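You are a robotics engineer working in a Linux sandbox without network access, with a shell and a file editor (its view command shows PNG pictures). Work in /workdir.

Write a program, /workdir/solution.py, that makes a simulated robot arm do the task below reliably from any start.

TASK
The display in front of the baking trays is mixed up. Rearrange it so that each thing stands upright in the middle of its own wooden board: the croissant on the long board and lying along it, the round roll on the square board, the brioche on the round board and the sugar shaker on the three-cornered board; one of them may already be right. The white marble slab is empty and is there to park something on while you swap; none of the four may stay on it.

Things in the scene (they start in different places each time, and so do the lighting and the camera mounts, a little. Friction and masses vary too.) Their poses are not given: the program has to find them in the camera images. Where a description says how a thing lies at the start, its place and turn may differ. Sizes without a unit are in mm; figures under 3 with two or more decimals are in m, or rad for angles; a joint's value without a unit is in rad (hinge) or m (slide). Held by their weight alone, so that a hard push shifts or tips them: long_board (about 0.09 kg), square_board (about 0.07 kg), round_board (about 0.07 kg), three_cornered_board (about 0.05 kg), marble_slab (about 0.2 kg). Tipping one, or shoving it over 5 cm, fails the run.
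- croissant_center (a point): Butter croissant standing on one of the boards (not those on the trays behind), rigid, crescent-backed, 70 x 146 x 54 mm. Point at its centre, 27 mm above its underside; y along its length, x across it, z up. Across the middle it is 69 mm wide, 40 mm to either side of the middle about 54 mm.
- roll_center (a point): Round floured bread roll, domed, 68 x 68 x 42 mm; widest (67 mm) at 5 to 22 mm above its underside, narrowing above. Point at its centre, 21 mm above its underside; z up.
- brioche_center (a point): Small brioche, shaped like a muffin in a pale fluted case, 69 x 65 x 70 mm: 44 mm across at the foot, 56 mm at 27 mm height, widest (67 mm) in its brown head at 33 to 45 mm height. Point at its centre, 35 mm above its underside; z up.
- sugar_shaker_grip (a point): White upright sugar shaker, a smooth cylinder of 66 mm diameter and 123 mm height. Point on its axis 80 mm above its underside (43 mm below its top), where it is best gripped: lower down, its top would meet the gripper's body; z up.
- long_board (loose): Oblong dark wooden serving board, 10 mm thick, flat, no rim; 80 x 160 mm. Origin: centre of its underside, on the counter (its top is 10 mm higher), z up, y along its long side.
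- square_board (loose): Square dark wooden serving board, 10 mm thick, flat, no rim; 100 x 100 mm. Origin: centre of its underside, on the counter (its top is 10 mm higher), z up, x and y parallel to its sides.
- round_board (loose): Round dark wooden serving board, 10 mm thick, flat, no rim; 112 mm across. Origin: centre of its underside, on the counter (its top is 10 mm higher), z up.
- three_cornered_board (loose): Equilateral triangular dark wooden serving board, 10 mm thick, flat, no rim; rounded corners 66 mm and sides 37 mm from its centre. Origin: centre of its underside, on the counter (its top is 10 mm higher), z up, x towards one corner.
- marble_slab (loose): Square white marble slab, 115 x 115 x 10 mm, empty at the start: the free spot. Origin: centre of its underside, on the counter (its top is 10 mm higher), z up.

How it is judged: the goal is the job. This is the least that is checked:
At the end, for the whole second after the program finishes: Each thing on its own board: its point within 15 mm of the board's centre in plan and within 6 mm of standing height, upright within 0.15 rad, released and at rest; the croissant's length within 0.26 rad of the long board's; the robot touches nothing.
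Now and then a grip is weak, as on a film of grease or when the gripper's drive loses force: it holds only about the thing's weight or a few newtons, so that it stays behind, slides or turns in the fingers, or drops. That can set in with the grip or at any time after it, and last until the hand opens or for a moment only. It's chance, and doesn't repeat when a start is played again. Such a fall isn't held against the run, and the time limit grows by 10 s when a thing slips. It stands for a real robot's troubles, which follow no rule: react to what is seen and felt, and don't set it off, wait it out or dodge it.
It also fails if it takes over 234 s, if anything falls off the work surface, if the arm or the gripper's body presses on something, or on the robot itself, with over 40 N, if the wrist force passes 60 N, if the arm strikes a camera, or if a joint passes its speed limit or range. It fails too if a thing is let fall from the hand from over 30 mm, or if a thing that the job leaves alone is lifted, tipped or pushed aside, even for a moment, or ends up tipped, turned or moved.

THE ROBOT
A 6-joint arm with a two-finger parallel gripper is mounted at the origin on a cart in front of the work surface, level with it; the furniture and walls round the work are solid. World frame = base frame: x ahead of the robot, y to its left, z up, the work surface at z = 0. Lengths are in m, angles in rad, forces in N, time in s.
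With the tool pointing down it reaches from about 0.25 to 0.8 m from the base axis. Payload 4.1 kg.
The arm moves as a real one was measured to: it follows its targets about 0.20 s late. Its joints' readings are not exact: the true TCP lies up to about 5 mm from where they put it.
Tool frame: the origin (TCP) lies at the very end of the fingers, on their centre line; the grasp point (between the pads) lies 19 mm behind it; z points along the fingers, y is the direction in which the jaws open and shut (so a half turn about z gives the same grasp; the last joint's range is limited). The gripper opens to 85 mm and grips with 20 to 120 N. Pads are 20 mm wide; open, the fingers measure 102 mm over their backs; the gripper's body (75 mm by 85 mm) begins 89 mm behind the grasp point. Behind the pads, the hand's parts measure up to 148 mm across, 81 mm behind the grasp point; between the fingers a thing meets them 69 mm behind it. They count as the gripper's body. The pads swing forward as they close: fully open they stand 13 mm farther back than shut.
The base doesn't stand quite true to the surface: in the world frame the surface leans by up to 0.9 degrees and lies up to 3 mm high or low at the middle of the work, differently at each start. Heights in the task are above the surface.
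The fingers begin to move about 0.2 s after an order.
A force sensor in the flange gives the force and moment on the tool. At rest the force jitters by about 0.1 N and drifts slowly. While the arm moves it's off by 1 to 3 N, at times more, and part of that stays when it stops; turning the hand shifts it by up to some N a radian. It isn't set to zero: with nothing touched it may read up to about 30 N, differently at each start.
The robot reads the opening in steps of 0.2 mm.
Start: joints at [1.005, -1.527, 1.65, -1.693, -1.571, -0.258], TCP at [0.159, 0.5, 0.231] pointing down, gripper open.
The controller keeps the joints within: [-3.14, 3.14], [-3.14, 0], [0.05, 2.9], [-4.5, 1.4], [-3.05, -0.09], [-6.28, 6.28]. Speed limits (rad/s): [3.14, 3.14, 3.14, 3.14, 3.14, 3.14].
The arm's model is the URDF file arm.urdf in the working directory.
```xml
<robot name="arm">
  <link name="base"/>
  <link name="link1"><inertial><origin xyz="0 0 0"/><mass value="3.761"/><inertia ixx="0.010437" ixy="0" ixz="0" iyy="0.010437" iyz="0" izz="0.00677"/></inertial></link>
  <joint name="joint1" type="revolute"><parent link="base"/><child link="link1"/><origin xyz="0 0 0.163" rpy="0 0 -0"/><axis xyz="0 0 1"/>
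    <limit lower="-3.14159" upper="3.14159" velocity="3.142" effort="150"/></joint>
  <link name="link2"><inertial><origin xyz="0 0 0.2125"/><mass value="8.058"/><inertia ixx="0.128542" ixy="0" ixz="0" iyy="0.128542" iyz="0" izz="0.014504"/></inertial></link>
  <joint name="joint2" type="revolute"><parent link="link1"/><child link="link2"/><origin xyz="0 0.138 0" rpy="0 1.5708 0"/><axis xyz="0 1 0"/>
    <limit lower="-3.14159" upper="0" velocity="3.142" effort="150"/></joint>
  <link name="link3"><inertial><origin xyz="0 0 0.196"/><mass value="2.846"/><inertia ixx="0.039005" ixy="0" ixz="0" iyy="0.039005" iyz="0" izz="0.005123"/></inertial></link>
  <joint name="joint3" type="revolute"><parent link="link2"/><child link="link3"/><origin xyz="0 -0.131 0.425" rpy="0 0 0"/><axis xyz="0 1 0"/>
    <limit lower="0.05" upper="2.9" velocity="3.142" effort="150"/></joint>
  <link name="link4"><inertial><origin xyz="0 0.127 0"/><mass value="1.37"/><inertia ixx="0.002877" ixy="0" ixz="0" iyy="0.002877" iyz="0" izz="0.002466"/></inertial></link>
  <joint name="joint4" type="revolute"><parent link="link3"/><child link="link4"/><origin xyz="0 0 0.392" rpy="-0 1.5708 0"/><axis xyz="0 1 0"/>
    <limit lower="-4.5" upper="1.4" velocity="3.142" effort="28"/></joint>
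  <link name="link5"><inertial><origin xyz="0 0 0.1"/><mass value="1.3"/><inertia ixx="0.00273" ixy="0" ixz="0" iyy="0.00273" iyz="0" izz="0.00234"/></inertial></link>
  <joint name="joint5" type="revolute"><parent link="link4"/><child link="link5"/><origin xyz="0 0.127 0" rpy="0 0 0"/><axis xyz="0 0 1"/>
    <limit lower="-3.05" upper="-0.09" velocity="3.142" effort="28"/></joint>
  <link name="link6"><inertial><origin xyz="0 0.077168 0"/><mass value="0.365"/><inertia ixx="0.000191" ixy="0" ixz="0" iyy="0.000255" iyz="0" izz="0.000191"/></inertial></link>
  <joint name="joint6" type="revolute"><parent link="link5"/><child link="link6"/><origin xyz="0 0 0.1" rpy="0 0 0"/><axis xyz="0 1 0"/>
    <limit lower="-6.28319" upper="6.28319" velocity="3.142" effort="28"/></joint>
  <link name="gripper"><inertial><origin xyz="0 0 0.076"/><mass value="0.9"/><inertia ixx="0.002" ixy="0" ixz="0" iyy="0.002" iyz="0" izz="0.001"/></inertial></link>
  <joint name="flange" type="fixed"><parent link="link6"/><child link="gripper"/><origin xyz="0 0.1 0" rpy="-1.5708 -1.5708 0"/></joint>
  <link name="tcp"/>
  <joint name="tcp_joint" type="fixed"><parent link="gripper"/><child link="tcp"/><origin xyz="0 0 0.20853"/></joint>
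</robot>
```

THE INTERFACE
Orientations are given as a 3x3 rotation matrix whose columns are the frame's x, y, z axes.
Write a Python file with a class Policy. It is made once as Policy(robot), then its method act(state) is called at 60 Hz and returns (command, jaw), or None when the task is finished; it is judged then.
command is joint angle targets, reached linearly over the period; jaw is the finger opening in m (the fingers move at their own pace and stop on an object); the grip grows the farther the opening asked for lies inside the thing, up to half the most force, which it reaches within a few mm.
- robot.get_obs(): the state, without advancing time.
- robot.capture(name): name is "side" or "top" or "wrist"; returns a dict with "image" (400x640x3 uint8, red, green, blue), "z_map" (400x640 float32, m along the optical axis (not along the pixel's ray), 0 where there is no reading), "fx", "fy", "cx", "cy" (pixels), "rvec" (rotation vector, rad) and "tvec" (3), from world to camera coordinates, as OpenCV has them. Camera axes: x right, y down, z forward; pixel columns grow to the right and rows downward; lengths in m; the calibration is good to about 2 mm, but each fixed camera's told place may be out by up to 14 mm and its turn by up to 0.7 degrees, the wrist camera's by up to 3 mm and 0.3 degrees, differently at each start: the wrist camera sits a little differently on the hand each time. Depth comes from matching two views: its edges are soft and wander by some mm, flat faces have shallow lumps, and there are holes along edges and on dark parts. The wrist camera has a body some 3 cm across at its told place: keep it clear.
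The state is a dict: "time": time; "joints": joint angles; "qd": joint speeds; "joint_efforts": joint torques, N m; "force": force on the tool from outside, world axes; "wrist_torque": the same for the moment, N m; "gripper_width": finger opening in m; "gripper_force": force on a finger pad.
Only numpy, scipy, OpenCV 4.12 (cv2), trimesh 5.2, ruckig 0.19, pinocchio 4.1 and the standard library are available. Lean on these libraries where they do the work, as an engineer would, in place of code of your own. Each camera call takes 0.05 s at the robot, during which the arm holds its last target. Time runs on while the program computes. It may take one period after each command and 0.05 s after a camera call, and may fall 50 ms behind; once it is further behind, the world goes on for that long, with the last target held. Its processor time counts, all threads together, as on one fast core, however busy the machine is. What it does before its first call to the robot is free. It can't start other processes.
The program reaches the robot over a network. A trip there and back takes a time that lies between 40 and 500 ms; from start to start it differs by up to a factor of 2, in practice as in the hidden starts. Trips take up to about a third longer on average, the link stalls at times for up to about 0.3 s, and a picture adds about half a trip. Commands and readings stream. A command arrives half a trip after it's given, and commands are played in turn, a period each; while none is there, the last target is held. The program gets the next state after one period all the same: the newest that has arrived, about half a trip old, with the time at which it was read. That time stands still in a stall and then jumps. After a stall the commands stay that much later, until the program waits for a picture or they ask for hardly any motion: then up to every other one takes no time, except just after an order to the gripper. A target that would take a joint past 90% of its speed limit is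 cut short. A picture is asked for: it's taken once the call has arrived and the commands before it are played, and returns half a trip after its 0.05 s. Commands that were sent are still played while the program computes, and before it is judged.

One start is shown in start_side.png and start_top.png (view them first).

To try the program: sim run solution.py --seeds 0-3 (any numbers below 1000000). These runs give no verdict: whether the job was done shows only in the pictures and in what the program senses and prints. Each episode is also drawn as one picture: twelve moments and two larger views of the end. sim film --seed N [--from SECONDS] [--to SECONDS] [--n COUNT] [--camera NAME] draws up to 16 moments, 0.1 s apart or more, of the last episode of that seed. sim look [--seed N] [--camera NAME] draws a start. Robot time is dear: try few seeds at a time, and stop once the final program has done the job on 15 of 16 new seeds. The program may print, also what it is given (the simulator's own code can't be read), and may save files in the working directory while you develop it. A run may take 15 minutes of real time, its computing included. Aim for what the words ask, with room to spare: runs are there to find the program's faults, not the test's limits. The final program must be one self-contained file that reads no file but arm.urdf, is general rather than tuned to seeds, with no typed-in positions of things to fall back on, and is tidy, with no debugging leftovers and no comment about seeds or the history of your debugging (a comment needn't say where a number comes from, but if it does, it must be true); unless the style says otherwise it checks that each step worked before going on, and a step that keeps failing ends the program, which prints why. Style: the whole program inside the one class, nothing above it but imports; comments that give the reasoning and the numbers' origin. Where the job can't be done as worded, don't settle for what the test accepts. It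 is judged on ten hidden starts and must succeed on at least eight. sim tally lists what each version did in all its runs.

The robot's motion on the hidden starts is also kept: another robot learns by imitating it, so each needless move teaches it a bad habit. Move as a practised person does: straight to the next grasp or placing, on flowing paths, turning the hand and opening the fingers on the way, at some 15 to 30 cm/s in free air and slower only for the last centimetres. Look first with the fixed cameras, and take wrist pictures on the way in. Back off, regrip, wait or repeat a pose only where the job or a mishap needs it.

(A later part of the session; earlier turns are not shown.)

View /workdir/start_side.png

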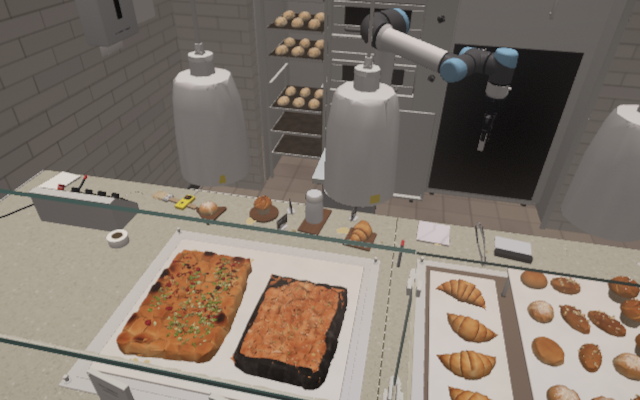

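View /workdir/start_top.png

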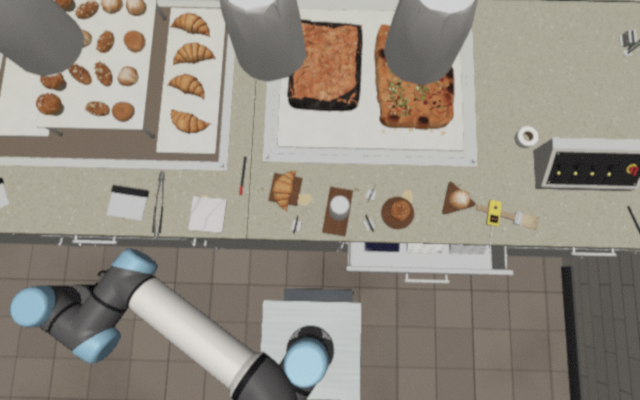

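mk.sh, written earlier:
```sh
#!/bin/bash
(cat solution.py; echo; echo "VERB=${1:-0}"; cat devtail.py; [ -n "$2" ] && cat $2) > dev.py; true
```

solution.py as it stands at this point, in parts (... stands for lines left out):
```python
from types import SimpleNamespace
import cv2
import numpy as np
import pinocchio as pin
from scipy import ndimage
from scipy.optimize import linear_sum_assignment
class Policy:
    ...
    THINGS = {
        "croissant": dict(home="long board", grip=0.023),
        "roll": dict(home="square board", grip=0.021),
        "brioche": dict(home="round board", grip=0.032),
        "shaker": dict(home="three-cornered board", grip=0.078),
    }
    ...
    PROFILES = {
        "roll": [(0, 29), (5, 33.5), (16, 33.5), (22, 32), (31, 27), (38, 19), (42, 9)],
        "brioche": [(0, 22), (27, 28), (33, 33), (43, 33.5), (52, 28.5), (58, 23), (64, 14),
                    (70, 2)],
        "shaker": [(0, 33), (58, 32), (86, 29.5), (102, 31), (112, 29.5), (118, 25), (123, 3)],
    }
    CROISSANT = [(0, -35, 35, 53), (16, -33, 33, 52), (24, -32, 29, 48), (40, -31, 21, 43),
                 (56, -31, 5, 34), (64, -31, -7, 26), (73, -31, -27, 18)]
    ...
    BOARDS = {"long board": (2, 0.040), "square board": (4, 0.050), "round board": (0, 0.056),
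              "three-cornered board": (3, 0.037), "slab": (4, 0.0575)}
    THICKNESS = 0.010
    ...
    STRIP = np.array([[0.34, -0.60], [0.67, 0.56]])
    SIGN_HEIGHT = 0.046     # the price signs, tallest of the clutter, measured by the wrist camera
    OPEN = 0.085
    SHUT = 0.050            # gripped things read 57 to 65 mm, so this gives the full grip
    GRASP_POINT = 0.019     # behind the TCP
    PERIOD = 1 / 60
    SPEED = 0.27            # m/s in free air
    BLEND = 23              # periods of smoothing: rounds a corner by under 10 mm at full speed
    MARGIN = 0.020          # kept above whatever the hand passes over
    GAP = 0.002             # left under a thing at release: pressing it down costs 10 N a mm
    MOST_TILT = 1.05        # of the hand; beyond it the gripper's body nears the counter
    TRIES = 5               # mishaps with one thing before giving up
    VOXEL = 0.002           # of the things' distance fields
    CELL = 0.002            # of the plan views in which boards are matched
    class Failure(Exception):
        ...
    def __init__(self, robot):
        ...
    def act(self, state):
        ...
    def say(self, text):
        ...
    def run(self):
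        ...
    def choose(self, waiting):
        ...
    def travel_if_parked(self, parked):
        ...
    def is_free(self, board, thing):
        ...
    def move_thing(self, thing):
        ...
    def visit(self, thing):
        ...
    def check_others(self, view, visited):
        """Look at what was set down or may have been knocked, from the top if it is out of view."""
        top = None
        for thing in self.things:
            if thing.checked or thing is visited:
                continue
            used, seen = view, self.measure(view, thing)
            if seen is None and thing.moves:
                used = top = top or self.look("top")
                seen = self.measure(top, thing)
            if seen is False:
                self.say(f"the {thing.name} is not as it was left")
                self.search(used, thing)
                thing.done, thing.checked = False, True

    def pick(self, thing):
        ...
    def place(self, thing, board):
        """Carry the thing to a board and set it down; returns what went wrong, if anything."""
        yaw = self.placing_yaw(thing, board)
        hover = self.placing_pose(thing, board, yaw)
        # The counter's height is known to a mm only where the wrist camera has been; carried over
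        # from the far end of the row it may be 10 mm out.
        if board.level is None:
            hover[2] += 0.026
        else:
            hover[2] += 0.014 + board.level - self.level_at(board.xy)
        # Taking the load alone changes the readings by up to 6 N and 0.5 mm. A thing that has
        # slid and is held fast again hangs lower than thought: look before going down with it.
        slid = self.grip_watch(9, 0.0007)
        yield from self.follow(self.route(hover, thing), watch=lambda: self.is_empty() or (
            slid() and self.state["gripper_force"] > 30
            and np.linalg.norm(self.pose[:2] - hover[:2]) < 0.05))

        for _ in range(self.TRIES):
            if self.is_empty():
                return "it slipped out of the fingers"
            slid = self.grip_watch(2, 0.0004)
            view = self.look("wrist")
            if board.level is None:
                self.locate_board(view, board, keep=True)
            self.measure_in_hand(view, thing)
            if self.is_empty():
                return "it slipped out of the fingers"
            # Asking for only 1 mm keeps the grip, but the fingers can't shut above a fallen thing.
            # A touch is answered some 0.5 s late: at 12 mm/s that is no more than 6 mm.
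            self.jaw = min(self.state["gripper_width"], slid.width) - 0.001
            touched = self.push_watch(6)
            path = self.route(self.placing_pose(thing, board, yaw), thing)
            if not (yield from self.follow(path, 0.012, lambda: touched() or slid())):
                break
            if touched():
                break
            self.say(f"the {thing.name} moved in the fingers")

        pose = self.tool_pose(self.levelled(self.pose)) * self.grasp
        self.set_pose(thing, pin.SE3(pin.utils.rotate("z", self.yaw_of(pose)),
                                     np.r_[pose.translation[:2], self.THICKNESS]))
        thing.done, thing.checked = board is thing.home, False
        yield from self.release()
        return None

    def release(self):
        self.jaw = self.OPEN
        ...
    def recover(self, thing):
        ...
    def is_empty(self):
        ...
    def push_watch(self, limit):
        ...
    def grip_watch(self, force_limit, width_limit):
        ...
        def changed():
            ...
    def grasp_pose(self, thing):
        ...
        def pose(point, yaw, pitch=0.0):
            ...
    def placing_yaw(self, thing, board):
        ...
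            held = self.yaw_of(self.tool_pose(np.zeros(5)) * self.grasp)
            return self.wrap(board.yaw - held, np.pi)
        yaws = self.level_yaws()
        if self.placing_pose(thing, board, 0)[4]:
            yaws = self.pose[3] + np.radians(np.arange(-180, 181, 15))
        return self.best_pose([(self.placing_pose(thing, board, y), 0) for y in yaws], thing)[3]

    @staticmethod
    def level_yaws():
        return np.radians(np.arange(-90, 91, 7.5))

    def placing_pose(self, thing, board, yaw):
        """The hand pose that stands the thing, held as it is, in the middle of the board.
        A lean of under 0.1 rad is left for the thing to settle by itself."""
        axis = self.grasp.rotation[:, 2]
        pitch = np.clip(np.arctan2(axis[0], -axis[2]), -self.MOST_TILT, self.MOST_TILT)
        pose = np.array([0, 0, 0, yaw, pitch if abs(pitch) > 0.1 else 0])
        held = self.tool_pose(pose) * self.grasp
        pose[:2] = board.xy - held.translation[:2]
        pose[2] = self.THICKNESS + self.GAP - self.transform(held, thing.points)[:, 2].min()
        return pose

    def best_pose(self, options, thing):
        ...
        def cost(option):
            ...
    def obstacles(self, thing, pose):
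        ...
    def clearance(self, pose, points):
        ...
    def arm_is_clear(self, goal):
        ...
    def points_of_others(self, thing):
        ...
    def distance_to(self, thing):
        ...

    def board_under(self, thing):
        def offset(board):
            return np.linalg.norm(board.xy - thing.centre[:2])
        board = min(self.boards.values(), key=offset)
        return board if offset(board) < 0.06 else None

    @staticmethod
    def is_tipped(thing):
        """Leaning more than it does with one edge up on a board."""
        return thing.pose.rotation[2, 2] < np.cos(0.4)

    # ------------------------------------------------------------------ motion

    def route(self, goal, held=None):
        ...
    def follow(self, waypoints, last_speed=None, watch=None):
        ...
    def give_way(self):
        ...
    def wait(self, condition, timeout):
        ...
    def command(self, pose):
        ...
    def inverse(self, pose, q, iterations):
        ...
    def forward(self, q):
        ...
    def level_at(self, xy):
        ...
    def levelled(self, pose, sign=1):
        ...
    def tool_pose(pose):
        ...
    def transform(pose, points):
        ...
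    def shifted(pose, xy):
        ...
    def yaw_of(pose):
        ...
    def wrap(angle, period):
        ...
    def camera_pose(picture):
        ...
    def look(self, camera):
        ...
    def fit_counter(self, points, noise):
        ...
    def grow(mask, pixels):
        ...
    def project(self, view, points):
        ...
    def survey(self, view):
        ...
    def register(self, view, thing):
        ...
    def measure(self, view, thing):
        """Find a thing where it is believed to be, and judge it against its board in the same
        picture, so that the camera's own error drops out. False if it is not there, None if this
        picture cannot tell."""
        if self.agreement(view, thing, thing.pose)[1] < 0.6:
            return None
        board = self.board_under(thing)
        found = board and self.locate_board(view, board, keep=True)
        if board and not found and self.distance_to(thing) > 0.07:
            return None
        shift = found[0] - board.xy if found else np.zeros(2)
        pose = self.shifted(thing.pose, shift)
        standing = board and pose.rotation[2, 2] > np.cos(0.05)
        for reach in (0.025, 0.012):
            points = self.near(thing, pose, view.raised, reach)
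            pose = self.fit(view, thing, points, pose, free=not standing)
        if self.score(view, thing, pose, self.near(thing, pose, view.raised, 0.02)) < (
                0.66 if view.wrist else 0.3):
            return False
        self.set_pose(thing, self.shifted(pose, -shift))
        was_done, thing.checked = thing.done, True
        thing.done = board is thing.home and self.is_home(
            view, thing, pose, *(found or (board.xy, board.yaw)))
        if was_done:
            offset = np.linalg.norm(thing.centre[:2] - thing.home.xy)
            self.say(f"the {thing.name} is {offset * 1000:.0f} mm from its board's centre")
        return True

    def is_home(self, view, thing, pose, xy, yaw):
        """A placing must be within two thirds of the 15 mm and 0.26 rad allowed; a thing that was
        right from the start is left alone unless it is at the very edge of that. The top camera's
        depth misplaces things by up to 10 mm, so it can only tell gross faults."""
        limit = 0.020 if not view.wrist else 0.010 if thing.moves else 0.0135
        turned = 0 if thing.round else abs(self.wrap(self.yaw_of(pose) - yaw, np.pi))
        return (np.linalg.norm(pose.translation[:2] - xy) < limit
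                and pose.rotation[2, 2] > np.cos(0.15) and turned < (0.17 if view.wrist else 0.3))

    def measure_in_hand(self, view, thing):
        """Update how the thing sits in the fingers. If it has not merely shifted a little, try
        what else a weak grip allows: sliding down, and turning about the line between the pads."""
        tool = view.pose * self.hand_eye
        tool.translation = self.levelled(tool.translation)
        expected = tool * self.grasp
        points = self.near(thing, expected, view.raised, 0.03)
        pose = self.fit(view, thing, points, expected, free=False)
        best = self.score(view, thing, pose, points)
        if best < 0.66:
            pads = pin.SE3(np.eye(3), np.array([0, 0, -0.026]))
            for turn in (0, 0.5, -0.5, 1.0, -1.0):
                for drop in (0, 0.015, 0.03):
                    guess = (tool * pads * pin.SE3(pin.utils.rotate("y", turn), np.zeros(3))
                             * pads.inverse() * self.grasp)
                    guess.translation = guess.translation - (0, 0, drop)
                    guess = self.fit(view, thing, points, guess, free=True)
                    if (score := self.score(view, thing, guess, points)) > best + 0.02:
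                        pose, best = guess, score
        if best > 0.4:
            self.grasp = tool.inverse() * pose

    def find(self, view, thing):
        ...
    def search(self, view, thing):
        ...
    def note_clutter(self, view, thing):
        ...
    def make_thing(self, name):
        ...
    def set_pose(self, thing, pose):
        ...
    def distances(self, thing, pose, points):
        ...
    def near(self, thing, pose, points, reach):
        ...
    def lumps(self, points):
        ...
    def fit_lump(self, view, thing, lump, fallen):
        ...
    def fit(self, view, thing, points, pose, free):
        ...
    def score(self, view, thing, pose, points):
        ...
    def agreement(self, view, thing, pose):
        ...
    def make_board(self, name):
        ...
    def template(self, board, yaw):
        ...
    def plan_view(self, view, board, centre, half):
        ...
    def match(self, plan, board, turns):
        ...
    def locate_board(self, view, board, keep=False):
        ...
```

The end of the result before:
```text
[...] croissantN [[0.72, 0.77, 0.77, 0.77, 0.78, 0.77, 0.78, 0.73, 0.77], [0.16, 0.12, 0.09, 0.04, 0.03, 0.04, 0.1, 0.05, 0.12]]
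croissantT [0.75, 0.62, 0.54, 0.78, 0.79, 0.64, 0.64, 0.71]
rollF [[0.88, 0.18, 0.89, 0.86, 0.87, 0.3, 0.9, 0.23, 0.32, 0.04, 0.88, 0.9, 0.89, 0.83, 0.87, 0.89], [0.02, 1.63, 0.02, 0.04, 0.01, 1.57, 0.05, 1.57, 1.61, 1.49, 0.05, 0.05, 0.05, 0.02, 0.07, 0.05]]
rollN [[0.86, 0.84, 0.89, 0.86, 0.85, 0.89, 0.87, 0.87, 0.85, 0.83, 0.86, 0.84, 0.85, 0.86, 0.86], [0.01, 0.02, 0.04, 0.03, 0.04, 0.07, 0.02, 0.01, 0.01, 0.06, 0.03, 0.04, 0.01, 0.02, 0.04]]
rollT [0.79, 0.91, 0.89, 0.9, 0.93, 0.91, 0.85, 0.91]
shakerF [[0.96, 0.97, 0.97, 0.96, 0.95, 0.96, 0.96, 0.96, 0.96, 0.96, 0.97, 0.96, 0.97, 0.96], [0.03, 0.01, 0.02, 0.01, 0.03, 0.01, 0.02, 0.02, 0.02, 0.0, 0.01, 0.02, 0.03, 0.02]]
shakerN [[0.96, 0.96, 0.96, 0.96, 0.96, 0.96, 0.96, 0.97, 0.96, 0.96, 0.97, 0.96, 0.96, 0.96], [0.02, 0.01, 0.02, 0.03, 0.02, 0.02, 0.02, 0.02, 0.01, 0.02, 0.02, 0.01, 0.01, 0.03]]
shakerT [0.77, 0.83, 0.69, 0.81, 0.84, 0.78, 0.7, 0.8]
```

```bash
cd /workdir; python3 - <<'E'
s=open('solution.py').read()
def rep(a,b):
    global s
    assert a in s,a
    s=s.replace(a,b)
rep('''        standing = board and pose.rotation[2, 2] > np.cos(0.05)
''','''        # Well inside a board, a thing that has not toppled can only stand flat.
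        standing = (board and not self.is_tipped(thing)
                    and np.linalg.norm(thing.centre[:2] - board.xy) < 0.025)
        if standing:
            pose = self.stood(pose)
''')
rep('''        if self.score(view, thing, pose, self.near(thing, pose, view.raised, 0.02)) < (
                0.66 if view.wrist else 0.3):
''','''        # Right fits were measured to score over 0.7 at the wrist and over 0.5 from the top.
        if self.score(view, thing, pose, self.near(thing, pose, view.raised, 0.02)) < (
                0.62 if view.wrist else 0.35):
''')
rep('''        self.set_pose(thing, self.shifted(pose, -shift))
''','''        self.set_pose(thing, self.shifted(self.stood(pose) if standing else pose, -shift))
''')
rep('''        pose = self.tool_pose(self.levelled(self.pose)) * self.grasp
        self.set_pose(thing, pin.SE3(pin.utils.rotate("z", self.yaw_of(pose)),
                                     np.r_[pose.translation[:2], self.THICKNESS]))
''','''        self.set_pose(thing, self.stood(self.tool_pose(self.levelled(self.pose)) * self.grasp))
''')
rep('''    @staticmethod
    def yaw_of(pose):''','''    def stood(self, pose):
        """The pose of a thing at the same place, standing flat on a board."""
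        return pin.SE3(pin.utils.rotate("z", self.yaw_of(pose)),
                       np.r_[pose.translation[:2], self.THICKNESS])

    @staticmethod
    def yaw_of(pose):''')
rep("turned < (0.17 if view.wrist else 0.3)","turned < 0.17")
rep('''            if thing.checked or thing is visited:
                continue
            used, seen = view, self.measure(view, thing)
''','''            if thing is visited or (thing.done and thing.checked):
                continue
            used, seen = view, self.measure(view, thing)
            if thing.checked:
                continue
''')
rep('''"""Look at what was set down or may have been knocked, from the top if it is out of view."""''','''"""Sharpen the places of the other things in the picture, and check what was set down or
        may have been knocked, from the top if it is out of view."""''')
rep("if best < 0.66:","if best < 0.62:")
open('solution.py','w').write(s)
E
./mk.sh 1; sim run dev.py --seeds 8-11 > out.txt; grep -v -e 'stands on' out.txt
```

```text
seed 8: ran (7.96 s, 0.32 s of it while the program computed)
  peaks (forces smoothed over 0.04 s; joint_speed as a share of its limit): {'wrist_N': 28.06, 'joint_speed': 0.23}
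  printed:
      4.4 s     measure roll W True 0.87 d=0.01 z=0.0100 moved [ 2.3  2.2 -0.8] dyaw -0.00 lean 0.00 off [-3.2 -3. ] yaw 0.29
      4.4 s  the brioche is 12 mm from its board's centre
      4.4 s     measure brioche W True 0.91 d=0.20 z=0.0100 moved [4.  2.7 1. ] dyaw 0.00 lean 0.00 off [10.4 -5.3] yaw -0.62
      4.4 s  roll to the slab
      4.4 s     grasp [ 0.434 -0.002  0.012  0.     0.   ] clr 0.027
    Traceback (most recent call last):
      File "/workdir/dev.py", line 1005, in act
        try: c=super().act(st)
               ~~~~~~~~~~~^^^^
      File "/workdir/dev.py", line 85, in act
        return next(self.script, None)
      File "/workdir/dev.py", line 106, in run
        yield from self.move_thing(self.choose(waiting))
      File "/workdir/dev.py", line 155, in move_thing
        thing.trouble = (yield from self.pick(thing)) or (yield from self.place(thing, board))
                                                          ^^^^^^^^^^^^^^^^^^^^^^^^^^^^^^^^^^^
      File "/workdir/dev.py", line 227, in place
        yaw = self.placing_yaw(thing, board)
      File "/workdir/dev.py", line 337, in placing_yaw
        if self.placing_pose(thing, board, 0)[4]:
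           ~~~~~~~~~~~~~~~~~^^^^^^^^^^^^^^^^^
      File "/workdir/dev.py", line 351, in placing_pose
        held = self.tool_pose(pose) * self.grasp
               ~~~~~~~~~~~~~~^^^^^^
      File "/workdir/dev.py", line 536, in tool_pose
        return pin.SE3(pin.utils.rotate("z", pose[3]) @ down @ pin.utils.rotate("y", pose[4]),
                       ~~~~~~~~~~~~~~~~^^^^^^^^^^^^^^
    Boost.Python.ArgumentError: Python argument types in
        None.rotate(str, numpy.int64)
    did not match C++ signature:
        rotate(std::__cxx11::basic_string<char, std::char_traits<char>, std::allocator<char> > axis, double angle)
    
    tag 222454987
seed 9: ran (6.21 s, 0.3 s of it while the program computed)
  peaks (forces smoothed over 0.04 s; joint_speed as a share of its limit): {'wrist_N': 9.6, 'joint_speed': 0.2}
  printed:
      3.0 s     measure shaker W True 0.97 d=0.02 z=0.0100 moved [1.9 4.7 2.2] dyaw 0.00 lean 0.00 off [ 6.9 -1. ] yaw -0.92
      3.0 s     measure croissant W True 0.77 d=0.20 z=0.0100 moved [4.7 4.4 3.5] dyaw -0.08 lean 0.00 off [5.3 5.7] yaw -1.41
      3.0 s  shaker to the slab
      3.0 s     grasp [0.472 0.41  0.069 0.    0.   ] clr 0.078
    Traceback (most recent call last):
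      File "/workdir/dev.py", line 1005, in act
        try: c=super().act(st)
               ~~~~~~~~~~~^^^^
      File "/workdir/dev.py", line 85, in act
        return next(self.script, None)
      File "/workdir/dev.py", line 106, in run
        yield from self.move_thing(self.choose(waiting))
      File "/workdir/dev.py", line 155, in move_thing
        thing.trouble = (yield from self.pick(thing)) or (yield from self.place(thing, board))
                                                          ^^^^^^^^^^^^^^^^^^^^^^^^^^^^^^^^^^^
      File "/workdir/dev.py", line 227, in place
        yaw = self.placing_yaw(thing, board)
      File "/workdir/dev.py", line 337, in placing_yaw
        if self.placing_pose(thing, board, 0)[4]:
           ~~~~~~~~~~~~~~~~~^^^^^^^^^^^^^^^^^
      File "/workdir/dev.py", line 351, in placing_pose
        held = self.tool_pose(pose) * self.grasp
               ~~~~~~~~~~~~~~^^^^^^
      File "/workdir/dev.py", line 536, in tool_pose
        return pin.SE3(pin.utils.rotate("z", pose[3]) @ down @ pin.utils.rotate("y", pose[4]),
                       ~~~~~~~~~~~~~~~~^^^^^^^^^^^^^^
    Boost.Python.ArgumentError: Python argument types in
        None.rotate(str, numpy.int64)
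    did not match C++ signature:
        rotate(std::__cxx11::basic_string<char, std::char_traits<char>, std::allocator<char> > axis, double angle)
    
    tag 222455374
seed 10: ran (7.02 s, 0.29 s of it while the program computed)
  peaks (forces smoothed over 0.04 s; joint_speed as a share of its limit): {'wrist_N': 17.44, 'joint_speed': 0.21}
  printed:
      3.5 s     measure roll W True 0.84 d=0.01 z=0.0100 moved [3.9 0.  2.9] dyaw -0.00 lean 0.00 off [-2.4  0.2] yaw -0.59
      3.5 s  roll to the slab
      3.5 s     grasp [0.481 0.405 0.012 0.    0.   ] clr 0.058
    Traceback (most recent call last):
      File "/workdir/dev.py", line 1005, in act
        try: c=super().act(st)
               ~~~~~~~~~~~^^^^
      File "/workdir/dev.py", line 85, in act
        return next(self.script, None)
      File "/workdir/dev.py", line 106, in run
        yield from self.move_thing(self.choose(waiting))
      File "/workdir/dev.py", line 155, in move_thing
        thing.trouble = (yield from self.pick(thing)) or (yield from self.place(thing, board))
                                                          ^^^^^^^^^^^^^^^^^^^^^^^^^^^^^^^^^^^
      File "/workdir/dev.py", line 227, in place
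        yaw = self.placing_yaw(thing, board)
      File "/workdir/dev.py", line 337, in placing_yaw
        if self.placing_pose(thing, board, 0)[4]:
           ~~~~~~~~~~~~~~~~~^^^^^^^^^^^^^^^^^
      File "/workdir/dev.py", line 351, in placing_pose
        held = self.tool_pose(pose) * self.grasp
               ~~~~~~~~~~~~~~^^^^^^
      File "/workdir/dev.py", line 536, in tool_pose
        return pin.SE3(pin.utils.rotate("z", pose[3]) @ down @ pin.utils.rotate("y", pose[4]),
                       ~~~~~~~~~~~~~~~~^^^^^^^^^^^^^^
    Boost.Python.ArgumentError: Python argument types in
        None.rotate(str, numpy.int64)
    did not match C++ signature:
        rotate(std::__cxx11::basic_string<char, std::char_traits<char>, std::allocator<char> > axis, double angle)
    
    tag 222455323
seed 11: ran (7.73 s, 0.31 s of it while the program computed)
  peaks (forces smoothed over 0.04 s; joint_speed as a share of its limit): {'wrist_N': 16.58, 'joint_speed': 0.19}
  printed:
      4.2 s     measure shaker W True 0.95 d=0.01 z=0.0100 moved [2.6 8.7 1.8] dyaw -0.00 lean 0.00 off [-2.4 -2. ] yaw -0.71
      4.2 s     measure croissant W True 0.79 d=0.23 z=0.0100 moved [4.1 1.5 1.6] dyaw 0.06 lean 0.00 off [-0.7 -2.5] yaw 1.47
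      4.2 s  shaker to the slab
      4.2 s     grasp [0.458 0.185 0.069 0.    0.   ] clr 0.046
    Traceback (most recent call last):
      File "/workdir/dev.py", line 1005, in act
        try: c=super().act(st)
               ~~~~~~~~~~~^^^^
      File "/workdir/dev.py", line 85, in act
        return next(self.script, None)
      File "/workdir/dev.py", line 106, in run
        yield from self.move_thing(self.choose(waiting))
      File "/workdir/dev.py", line 155, in move_thing
        thing.trouble = (yield from self.pick(thing)) or (yield from self.place(thing, board))
                                                          ^^^^^^^^^^^^^^^^^^^^^^^^^^^^^^^^^^^
      File "/workdir/dev.py", line 227, in place
        yaw = self.placing_yaw(thing, board)
      File "/workdir/dev.py", line 337, in placing_yaw
        if self.placing_pose(thing, board, 0)[4]:
           ~~~~~~~~~~~~~~~~~^^^^^^^^^^^^^^^^^
      File "/workdir/dev.py", line 351, in placing_pose
        held = self.tool_pose(pose) * self.grasp
               ~~~~~~~~~~~~~~^^^^^^
      File "/workdir/dev.py", line 536, in tool_pose
        return pin.SE3(pin.utils.rotate("z", pose[3]) @ down @ pin.utils.rotate("y", pose[4]),
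                       ~~~~~~~~~~~~~~~~^^^^^^^^^^^^^^
    Boost.Python.ArgumentError: Python argument types in
        None.rotate(str, numpy.int64)
    did not match C++ signature:
        rotate(std::__cxx11::basic_string<char, std::char_traits<char>, std::allocator<char> > axis, double angle)
    
    tag 222455177
seed 8 drawn, picture: /workdir/pics/film_45_8.png
seed 9 drawn, picture: /workdir/pics/film_45_9.png
seed 10 drawn, picture: /workdir/pics/film_45_10.png
seed 11 drawn, picture: /workdir/pics/film_45_11.png
4 run
```

```bash
cd /workdir; python3 - <<'E'
s=open('solution.py').read()
s=s.replace("pin.utils.rotate(","self.turn(")
s=s.replace('''    @staticmethod
    def tool_pose(pose):''','''    @staticmethod
    def turn(axis, angle):
        return pin.utils.rotate(axis, float(angle))

    def tool_pose(self, pose):''')
s=s.replace("pose = np.array([0, 0, 0, yaw, pitch if abs(pitch) > 0.1 else 0])","pose = np.array([0.0, 0.0, 0.0, yaw, pitch if abs(pitch) > 0.1 else 0.0])")
open('solution.py','w').write(s)
E
./mk.sh 1; sim run dev.py --seeds 8 > out.txt; grep -v -e 'stands on' out.txt
```

```text
seed 8: ran (46.41 s, 0.39 s of it while the program computed)
  peaks (forces smoothed over 0.04 s; joint_speed as a share of its limit): {'wrist_N': 28.06, 'joint_speed': 0.25}
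  printed:
      4.4 s     measure roll W True 0.87 d=0.01 z=0.0100 moved [ 2.3  2.2 -0.8] dyaw -0.00 lean 0.00 off [-3.2 -3. ] yaw 0.29
      4.4 s  the brioche is 12 mm from its board's centre
      4.4 s     measure brioche W True 0.91 d=0.20 z=0.0100 moved [4.  2.7 1. ] dyaw 0.00 lean 0.00 off [10.4 -5.3] yaw -0.62
      4.4 s  roll to the slab
      4.4 s     grasp [ 0.434 -0.002  0.012  0.     0.   ] clr 0.027
      8.3 s     inhand 0.85 d=[ 0.5 -1.1  4.3] rot=[-0. -0.  0.] w=0.0625 f=65 z=0.045
     14.2 s     measure shaker W True 0.97 d=0.00 z=0.0100 moved [ 1.8 -3.3  0. ] dyaw -0.00 lean 0.00 off [ 2.4 -0.9] yaw -1.20
     14.8 s     measure roll T True 0.9 d=0.64 z=0.0100 moved [ 1.2 -2.7  0. ] dyaw 0.00 lean 0.00 off [ 1.2 -2.7] yaw 0.34
     14.8 s  shaker to the three-cornered board
     14.8 s     grasp [ 0.501 -0.444  0.069  0.     0.   ] clr 0.065
     19.5 s     inhand 0.97 d=[0.1 0.2 1.9] rot=[ 0. -0. -0.] w=0.0595 f=65 z=0.014
     24.2 s     measure croissant W True 0.74 d=0.00 z=0.0100 moved [-3.6  2.8  0.1] dyaw 0.03 lean 0.00 off [-1.6 -0.6] yaw 1.52
     24.2 s     measure roll W True 0.88 d=0.22 z=0.0100 moved [0.9 5.9 0. ] dyaw -0.00 lean 0.00 off [2.1 3.2] yaw 0.34
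     24.8 s  the shaker is 2 mm from its board's centre
     24.8 s     measure shaker T True 0.76 d=0.41 z=0.0100 moved [1.6 1.6 0. ] dyaw -0.00 lean 0.00 off [1.6 1.6] yaw 0.58
     24.8 s  croissant to the long board
     24.8 s     grasp [ 0.417  0.411  0.014 -0.22   0.   ] clr 0.047
     30.9 s     inhand 0.83 d=[-0.3 -3.3  2.7] rot=[-0.    0.    0.01] w=0.0639 f=66 z=0.049
     36.9 s     measure roll W True 0.86 d=0.00 z=0.0100 moved [-1.5 -4.1  0. ] dyaw -0.00 lean 0.00 off [ 1.6 -0.9] yaw 0.34
     37.5 s  the croissant is 10 mm from its board's centre
     37.5 s     measure croissant T True 0.68 d=0.66 z=0.0100 moved [ 4.4 -9.3  0. ] dyaw -0.00 lean 0.00 off [ 4.4 -9.3] yaw -0.01
     37.5 s  roll to the square board
     37.5 s     grasp [0.488 0.2   0.012 0.    0.   ] clr 0.068
     41.2 s     inhand 0.86 d=[ 0.  -0.7  2.5] rot=[-0.  0.  0.] w=0.0630 f=65 z=0.050
     44.9 s  the roll is 4 mm from its board's centre
     44.9 s     measure roll W True 0.87 d=0.00 z=0.0100 moved [2.  1.5 0. ] dyaw -0.00 lean 0.00 off [3. 2.] yaw 0.42
     44.9 s  all four stand on their own boards
    tag 222483699
seed 8 drawn, picture: /workdir/pics/film_46_8.png
1 run
```

```bash
cd /workdir; cat > grips.py <<'E'
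import pickle,sys,glob,numpy as np
for f in (sorted(glob.glob('data/r_*')) if len(sys.argv)<2 else ['data/r_%s.pkl'%t for t in sys.argv[1:]]):
    L=pickle.load(open(f,'rb'))['log'];seq=[];t0=None
    for st,p,j,_ in L:
        if st['gripper_force']>0:
            if t0 is None: t0=st['time']
            v=(round(st['gripper_width']*1e3,1),round(st['gripper_force']))
            if not seq or seq[-1][1:]!=v: seq.append((round(st['time']-t0,2),)+v)
        elif seq:
            print(f[7:-4],round(t0,1),' '.join('%g:%g/%g'%s for s in seq[:16]));seq=[];t0=None
E
python3 grips.py 222483699 221847630 221847531 221847548 221673950
```

```text
222483699 6.3 0:69.1/5 0.01:68.1/17 0.02:65.9/42 0.04:64.4/59 0.55:64.2/60 0.56:64.2/61 0.58:63.9/63 0.6:63.9/64 0.62:63.7/65 0.62:63.7/66 1.05:63.5/62 1.07:62.5/67 1.08:62.5/65 4.3:63.2/58 4.32:65.2/34 4.34:68.6/0
222483699 16.4 0:61.7/8 0.01:60.8/34 0.03:59.5/66 0.58:59.5/65 4.95:60/47 4.97:62/4
222483699 26.4 0:74/0 0.01:72.8/0 0.03:69.1/0 0.05:66.9/26 0.07:64.9/56 0.08:64.4/63 0.1:64.4/62 0.12:64.4/63 0.54:64.4/62 0.57:64.4/63 0.6:64.2/64 0.61:64.2/65 0.63:63.9/66 6.82:64.7/57 6.84:67.6/13
222483699 39.1 0:69.1/1 0.02:66.9/22 0.03:64.7/47 0.04:63.9/59 0.07:63.5/61 0.55:63.5/62 0.57:63.2/62 0.58:63.2/63 0.59:63.2/64 0.62:63/65 4.36:64.4/47 4.37:65.4/34 4.39:69.1/0
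221847630 6.5 0:67.9/0 0.01:66.6/0 0.03:63/3 0.05:60.8/26 0.06:59.5/39 0.08:58.1/60 0.28:57.6/66 0.35:59.3/42 0.37:61.5/10 0.38:61.5/9 0.42:58.3/56 0.43:57.8/62 0.45:57.8/61 0.57:57.8/62 0.6:57.6/63 0.62:57.6/64
221847630 16.0 0:70.3/0 0.02:67.9/0 0.03:65.4/0 0.05:63.2/24 0.07:61.2/56 0.08:60.8/60 0.57:60.5/61 0.58:60.5/62 0.6:60.5/63 0.62:60.3/64 0.63:60.3/65 3.58:61/54 3.6:62.7/22 3.61:63.9/7
221847630 23.2 0:65.4/1 0.02:63/1 0.03:60.8/46 0.05:60.3/65 0.1:60.3/66 0.53:60.3/65 4.49:62.7/4
221847630 31.1 0:70.3/0 0.02:67.9/12 0.03:65.9/42 0.05:64.4/62 0.57:64.4/63 0.58:64.2/64 0.59:64.2/65 0.62:64.2/66 5.23:64.7/57 5.24:65.7/43 5.27:68.8/0
221847630 42.6 0:67.9/0 0.02:65.4/0 0.03:63/0 0.04:61.7/9 0.07:58.6/51 0.08:57.6/63 0.62:57.6/64 3.58:58.1/56 3.6:60/30 3.62:62.2/2
221847531 6.9 0:66.6/0 0.02:64.2/9 0.03:63.2/26 0.05:60.8/61 0.53:60.8/62 0.54:60.5/63 0.57:60.5/64 0.59:60.5/65 3.36:61/56 3.38:63.9/11
221847531 14.9 0:65.4/0 0.02:63/1 0.03:60.8/46 0.06:60.3/65 0.52:60.3/64 0.57:60.3/65 3.45:60.8/45
221847531 22.9 0:71.5/0 0.01:70.3/0 0.03:66.9/29 0.04:65.9/46 0.06:64.9/60 0.08:64.9/61 0.52:64.9/62 0.55:64.7/64 0.56:64.7/65 0.57:64.4/66 5:65.9/40 5.02:68.1/8
221847531 32.5 0:66.6/0 0.01:65.4/0 0.02:63.2/25 0.05:60.8/61 0.52:60.5/62 0.52:60.5/63 0.54:60.5/64 0.56:60.3/65 3.4:61/56 3.42:63/27 3.43:65.2/0
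221847548 6.3 0:66.6/0 0.02:64.2/8 0.03:63.2/22 0.05:60.5/59 0.07:60.3/60 0.55:60/61 0.57:60/63 0.58:59.8/63 0.59:59.8/64 3.38:59.5/62 3.4:59.3/55 3.42:58.8/56 3.43:58.8/57 3.67:58.8/58 3.68:58.8/59 3.74:58.8/60
221847548 16.3 0:71.5/0 0.02:69.1/0 0.03:66.6/11 0.05:64.7/45 0.07:63.7/62 0.6:63.5/64 0.62:63.5/65 4.35:63.9/54 4.37:65.9/19
221847548 24.2 0:65.4/0 0.02:63/4 0.03:61/48 0.05:60.3/64 0.55:60.3/63 0.58:60.3/64 0.6:60.3/65 0.98:60.3/63 0.99:60.3/61 1.01:59.8/70 1.02:59.8/69 3.3:61.2/26 3.31:62.2/7
221847548 32.7 0:71.5/0 0.01:70.3/0 0.03:66.9/25 0.05:64.9/59 0.06:64.7/64 0.08:64.7/63 0.56:64.4/63 0.58:64.4/64 0.6:64.4/65 0.62:64.4/66 4.23:64.9/55 4.25:67.9/6
221847548 42.3 0:64.2/5 0.02:62/32 0.03:60/60 0.05:59.5/63 0.57:59.5/64 3.39:60/56 3.42:63/14 3.43:64.2/2
221673950 5.6 0:74/0 0.01:72.8/0 0.02:70.3/0 0.05:66.9/21 0.07:64.9/54 0.08:64.4/61 0.1:64.2/61 0.63:64.2/62 0.65:64.2/63 0.67:63.9/64 0.68:63.9/65 0.7:63.9/66 4.77:65.4/37 4.78:67.6/3
221673950 16.6 0:66.6/0 0.02:64.2/2 0.04:60.8/31 0.05:59.8/46 0.07:58.8/63 0.62:58.8/62 0.66:58.8/63 0.68:58.6/64 3.71:59.3/51 3.73:61.2/20 3.74:63.5/0
221673950 23.9 0:74/1 0.02:71.5/0 0.03:69.1/1 0.05:66.9/27 0.07:64.9/59 0.08:64.7/62 0.63:64.7/63 0.65:64.7/64 0.67:64.4/65 0.68:64.4/66 5.92:65.9/40 5.93:68.1/7
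221673950 36.6 0:69.1/0 0.02:66.6/0 0.03:64.2/0 0.05:61.7/18 0.06:60.8/30 0.08:58.3/63 0.6:58.3/62 0.67:58.3/63 0.68:58.1/63 0.7:58.1/64 4.65:59.5/43 4.67:61.7/16
221673950 45.6 0:74/0 0.02:71.5/0 0.03:69.1/0 0.05:66.9/21 0.07:64.9/54 0.08:64.2/62 0.1:64.2/61 0.62:64.2/62 0.65:63.9/63 0.66:63.9/64 0.68:63.9/65 0.7:63.9/66 3.57:65.4/37 3.59:67.4/3
```

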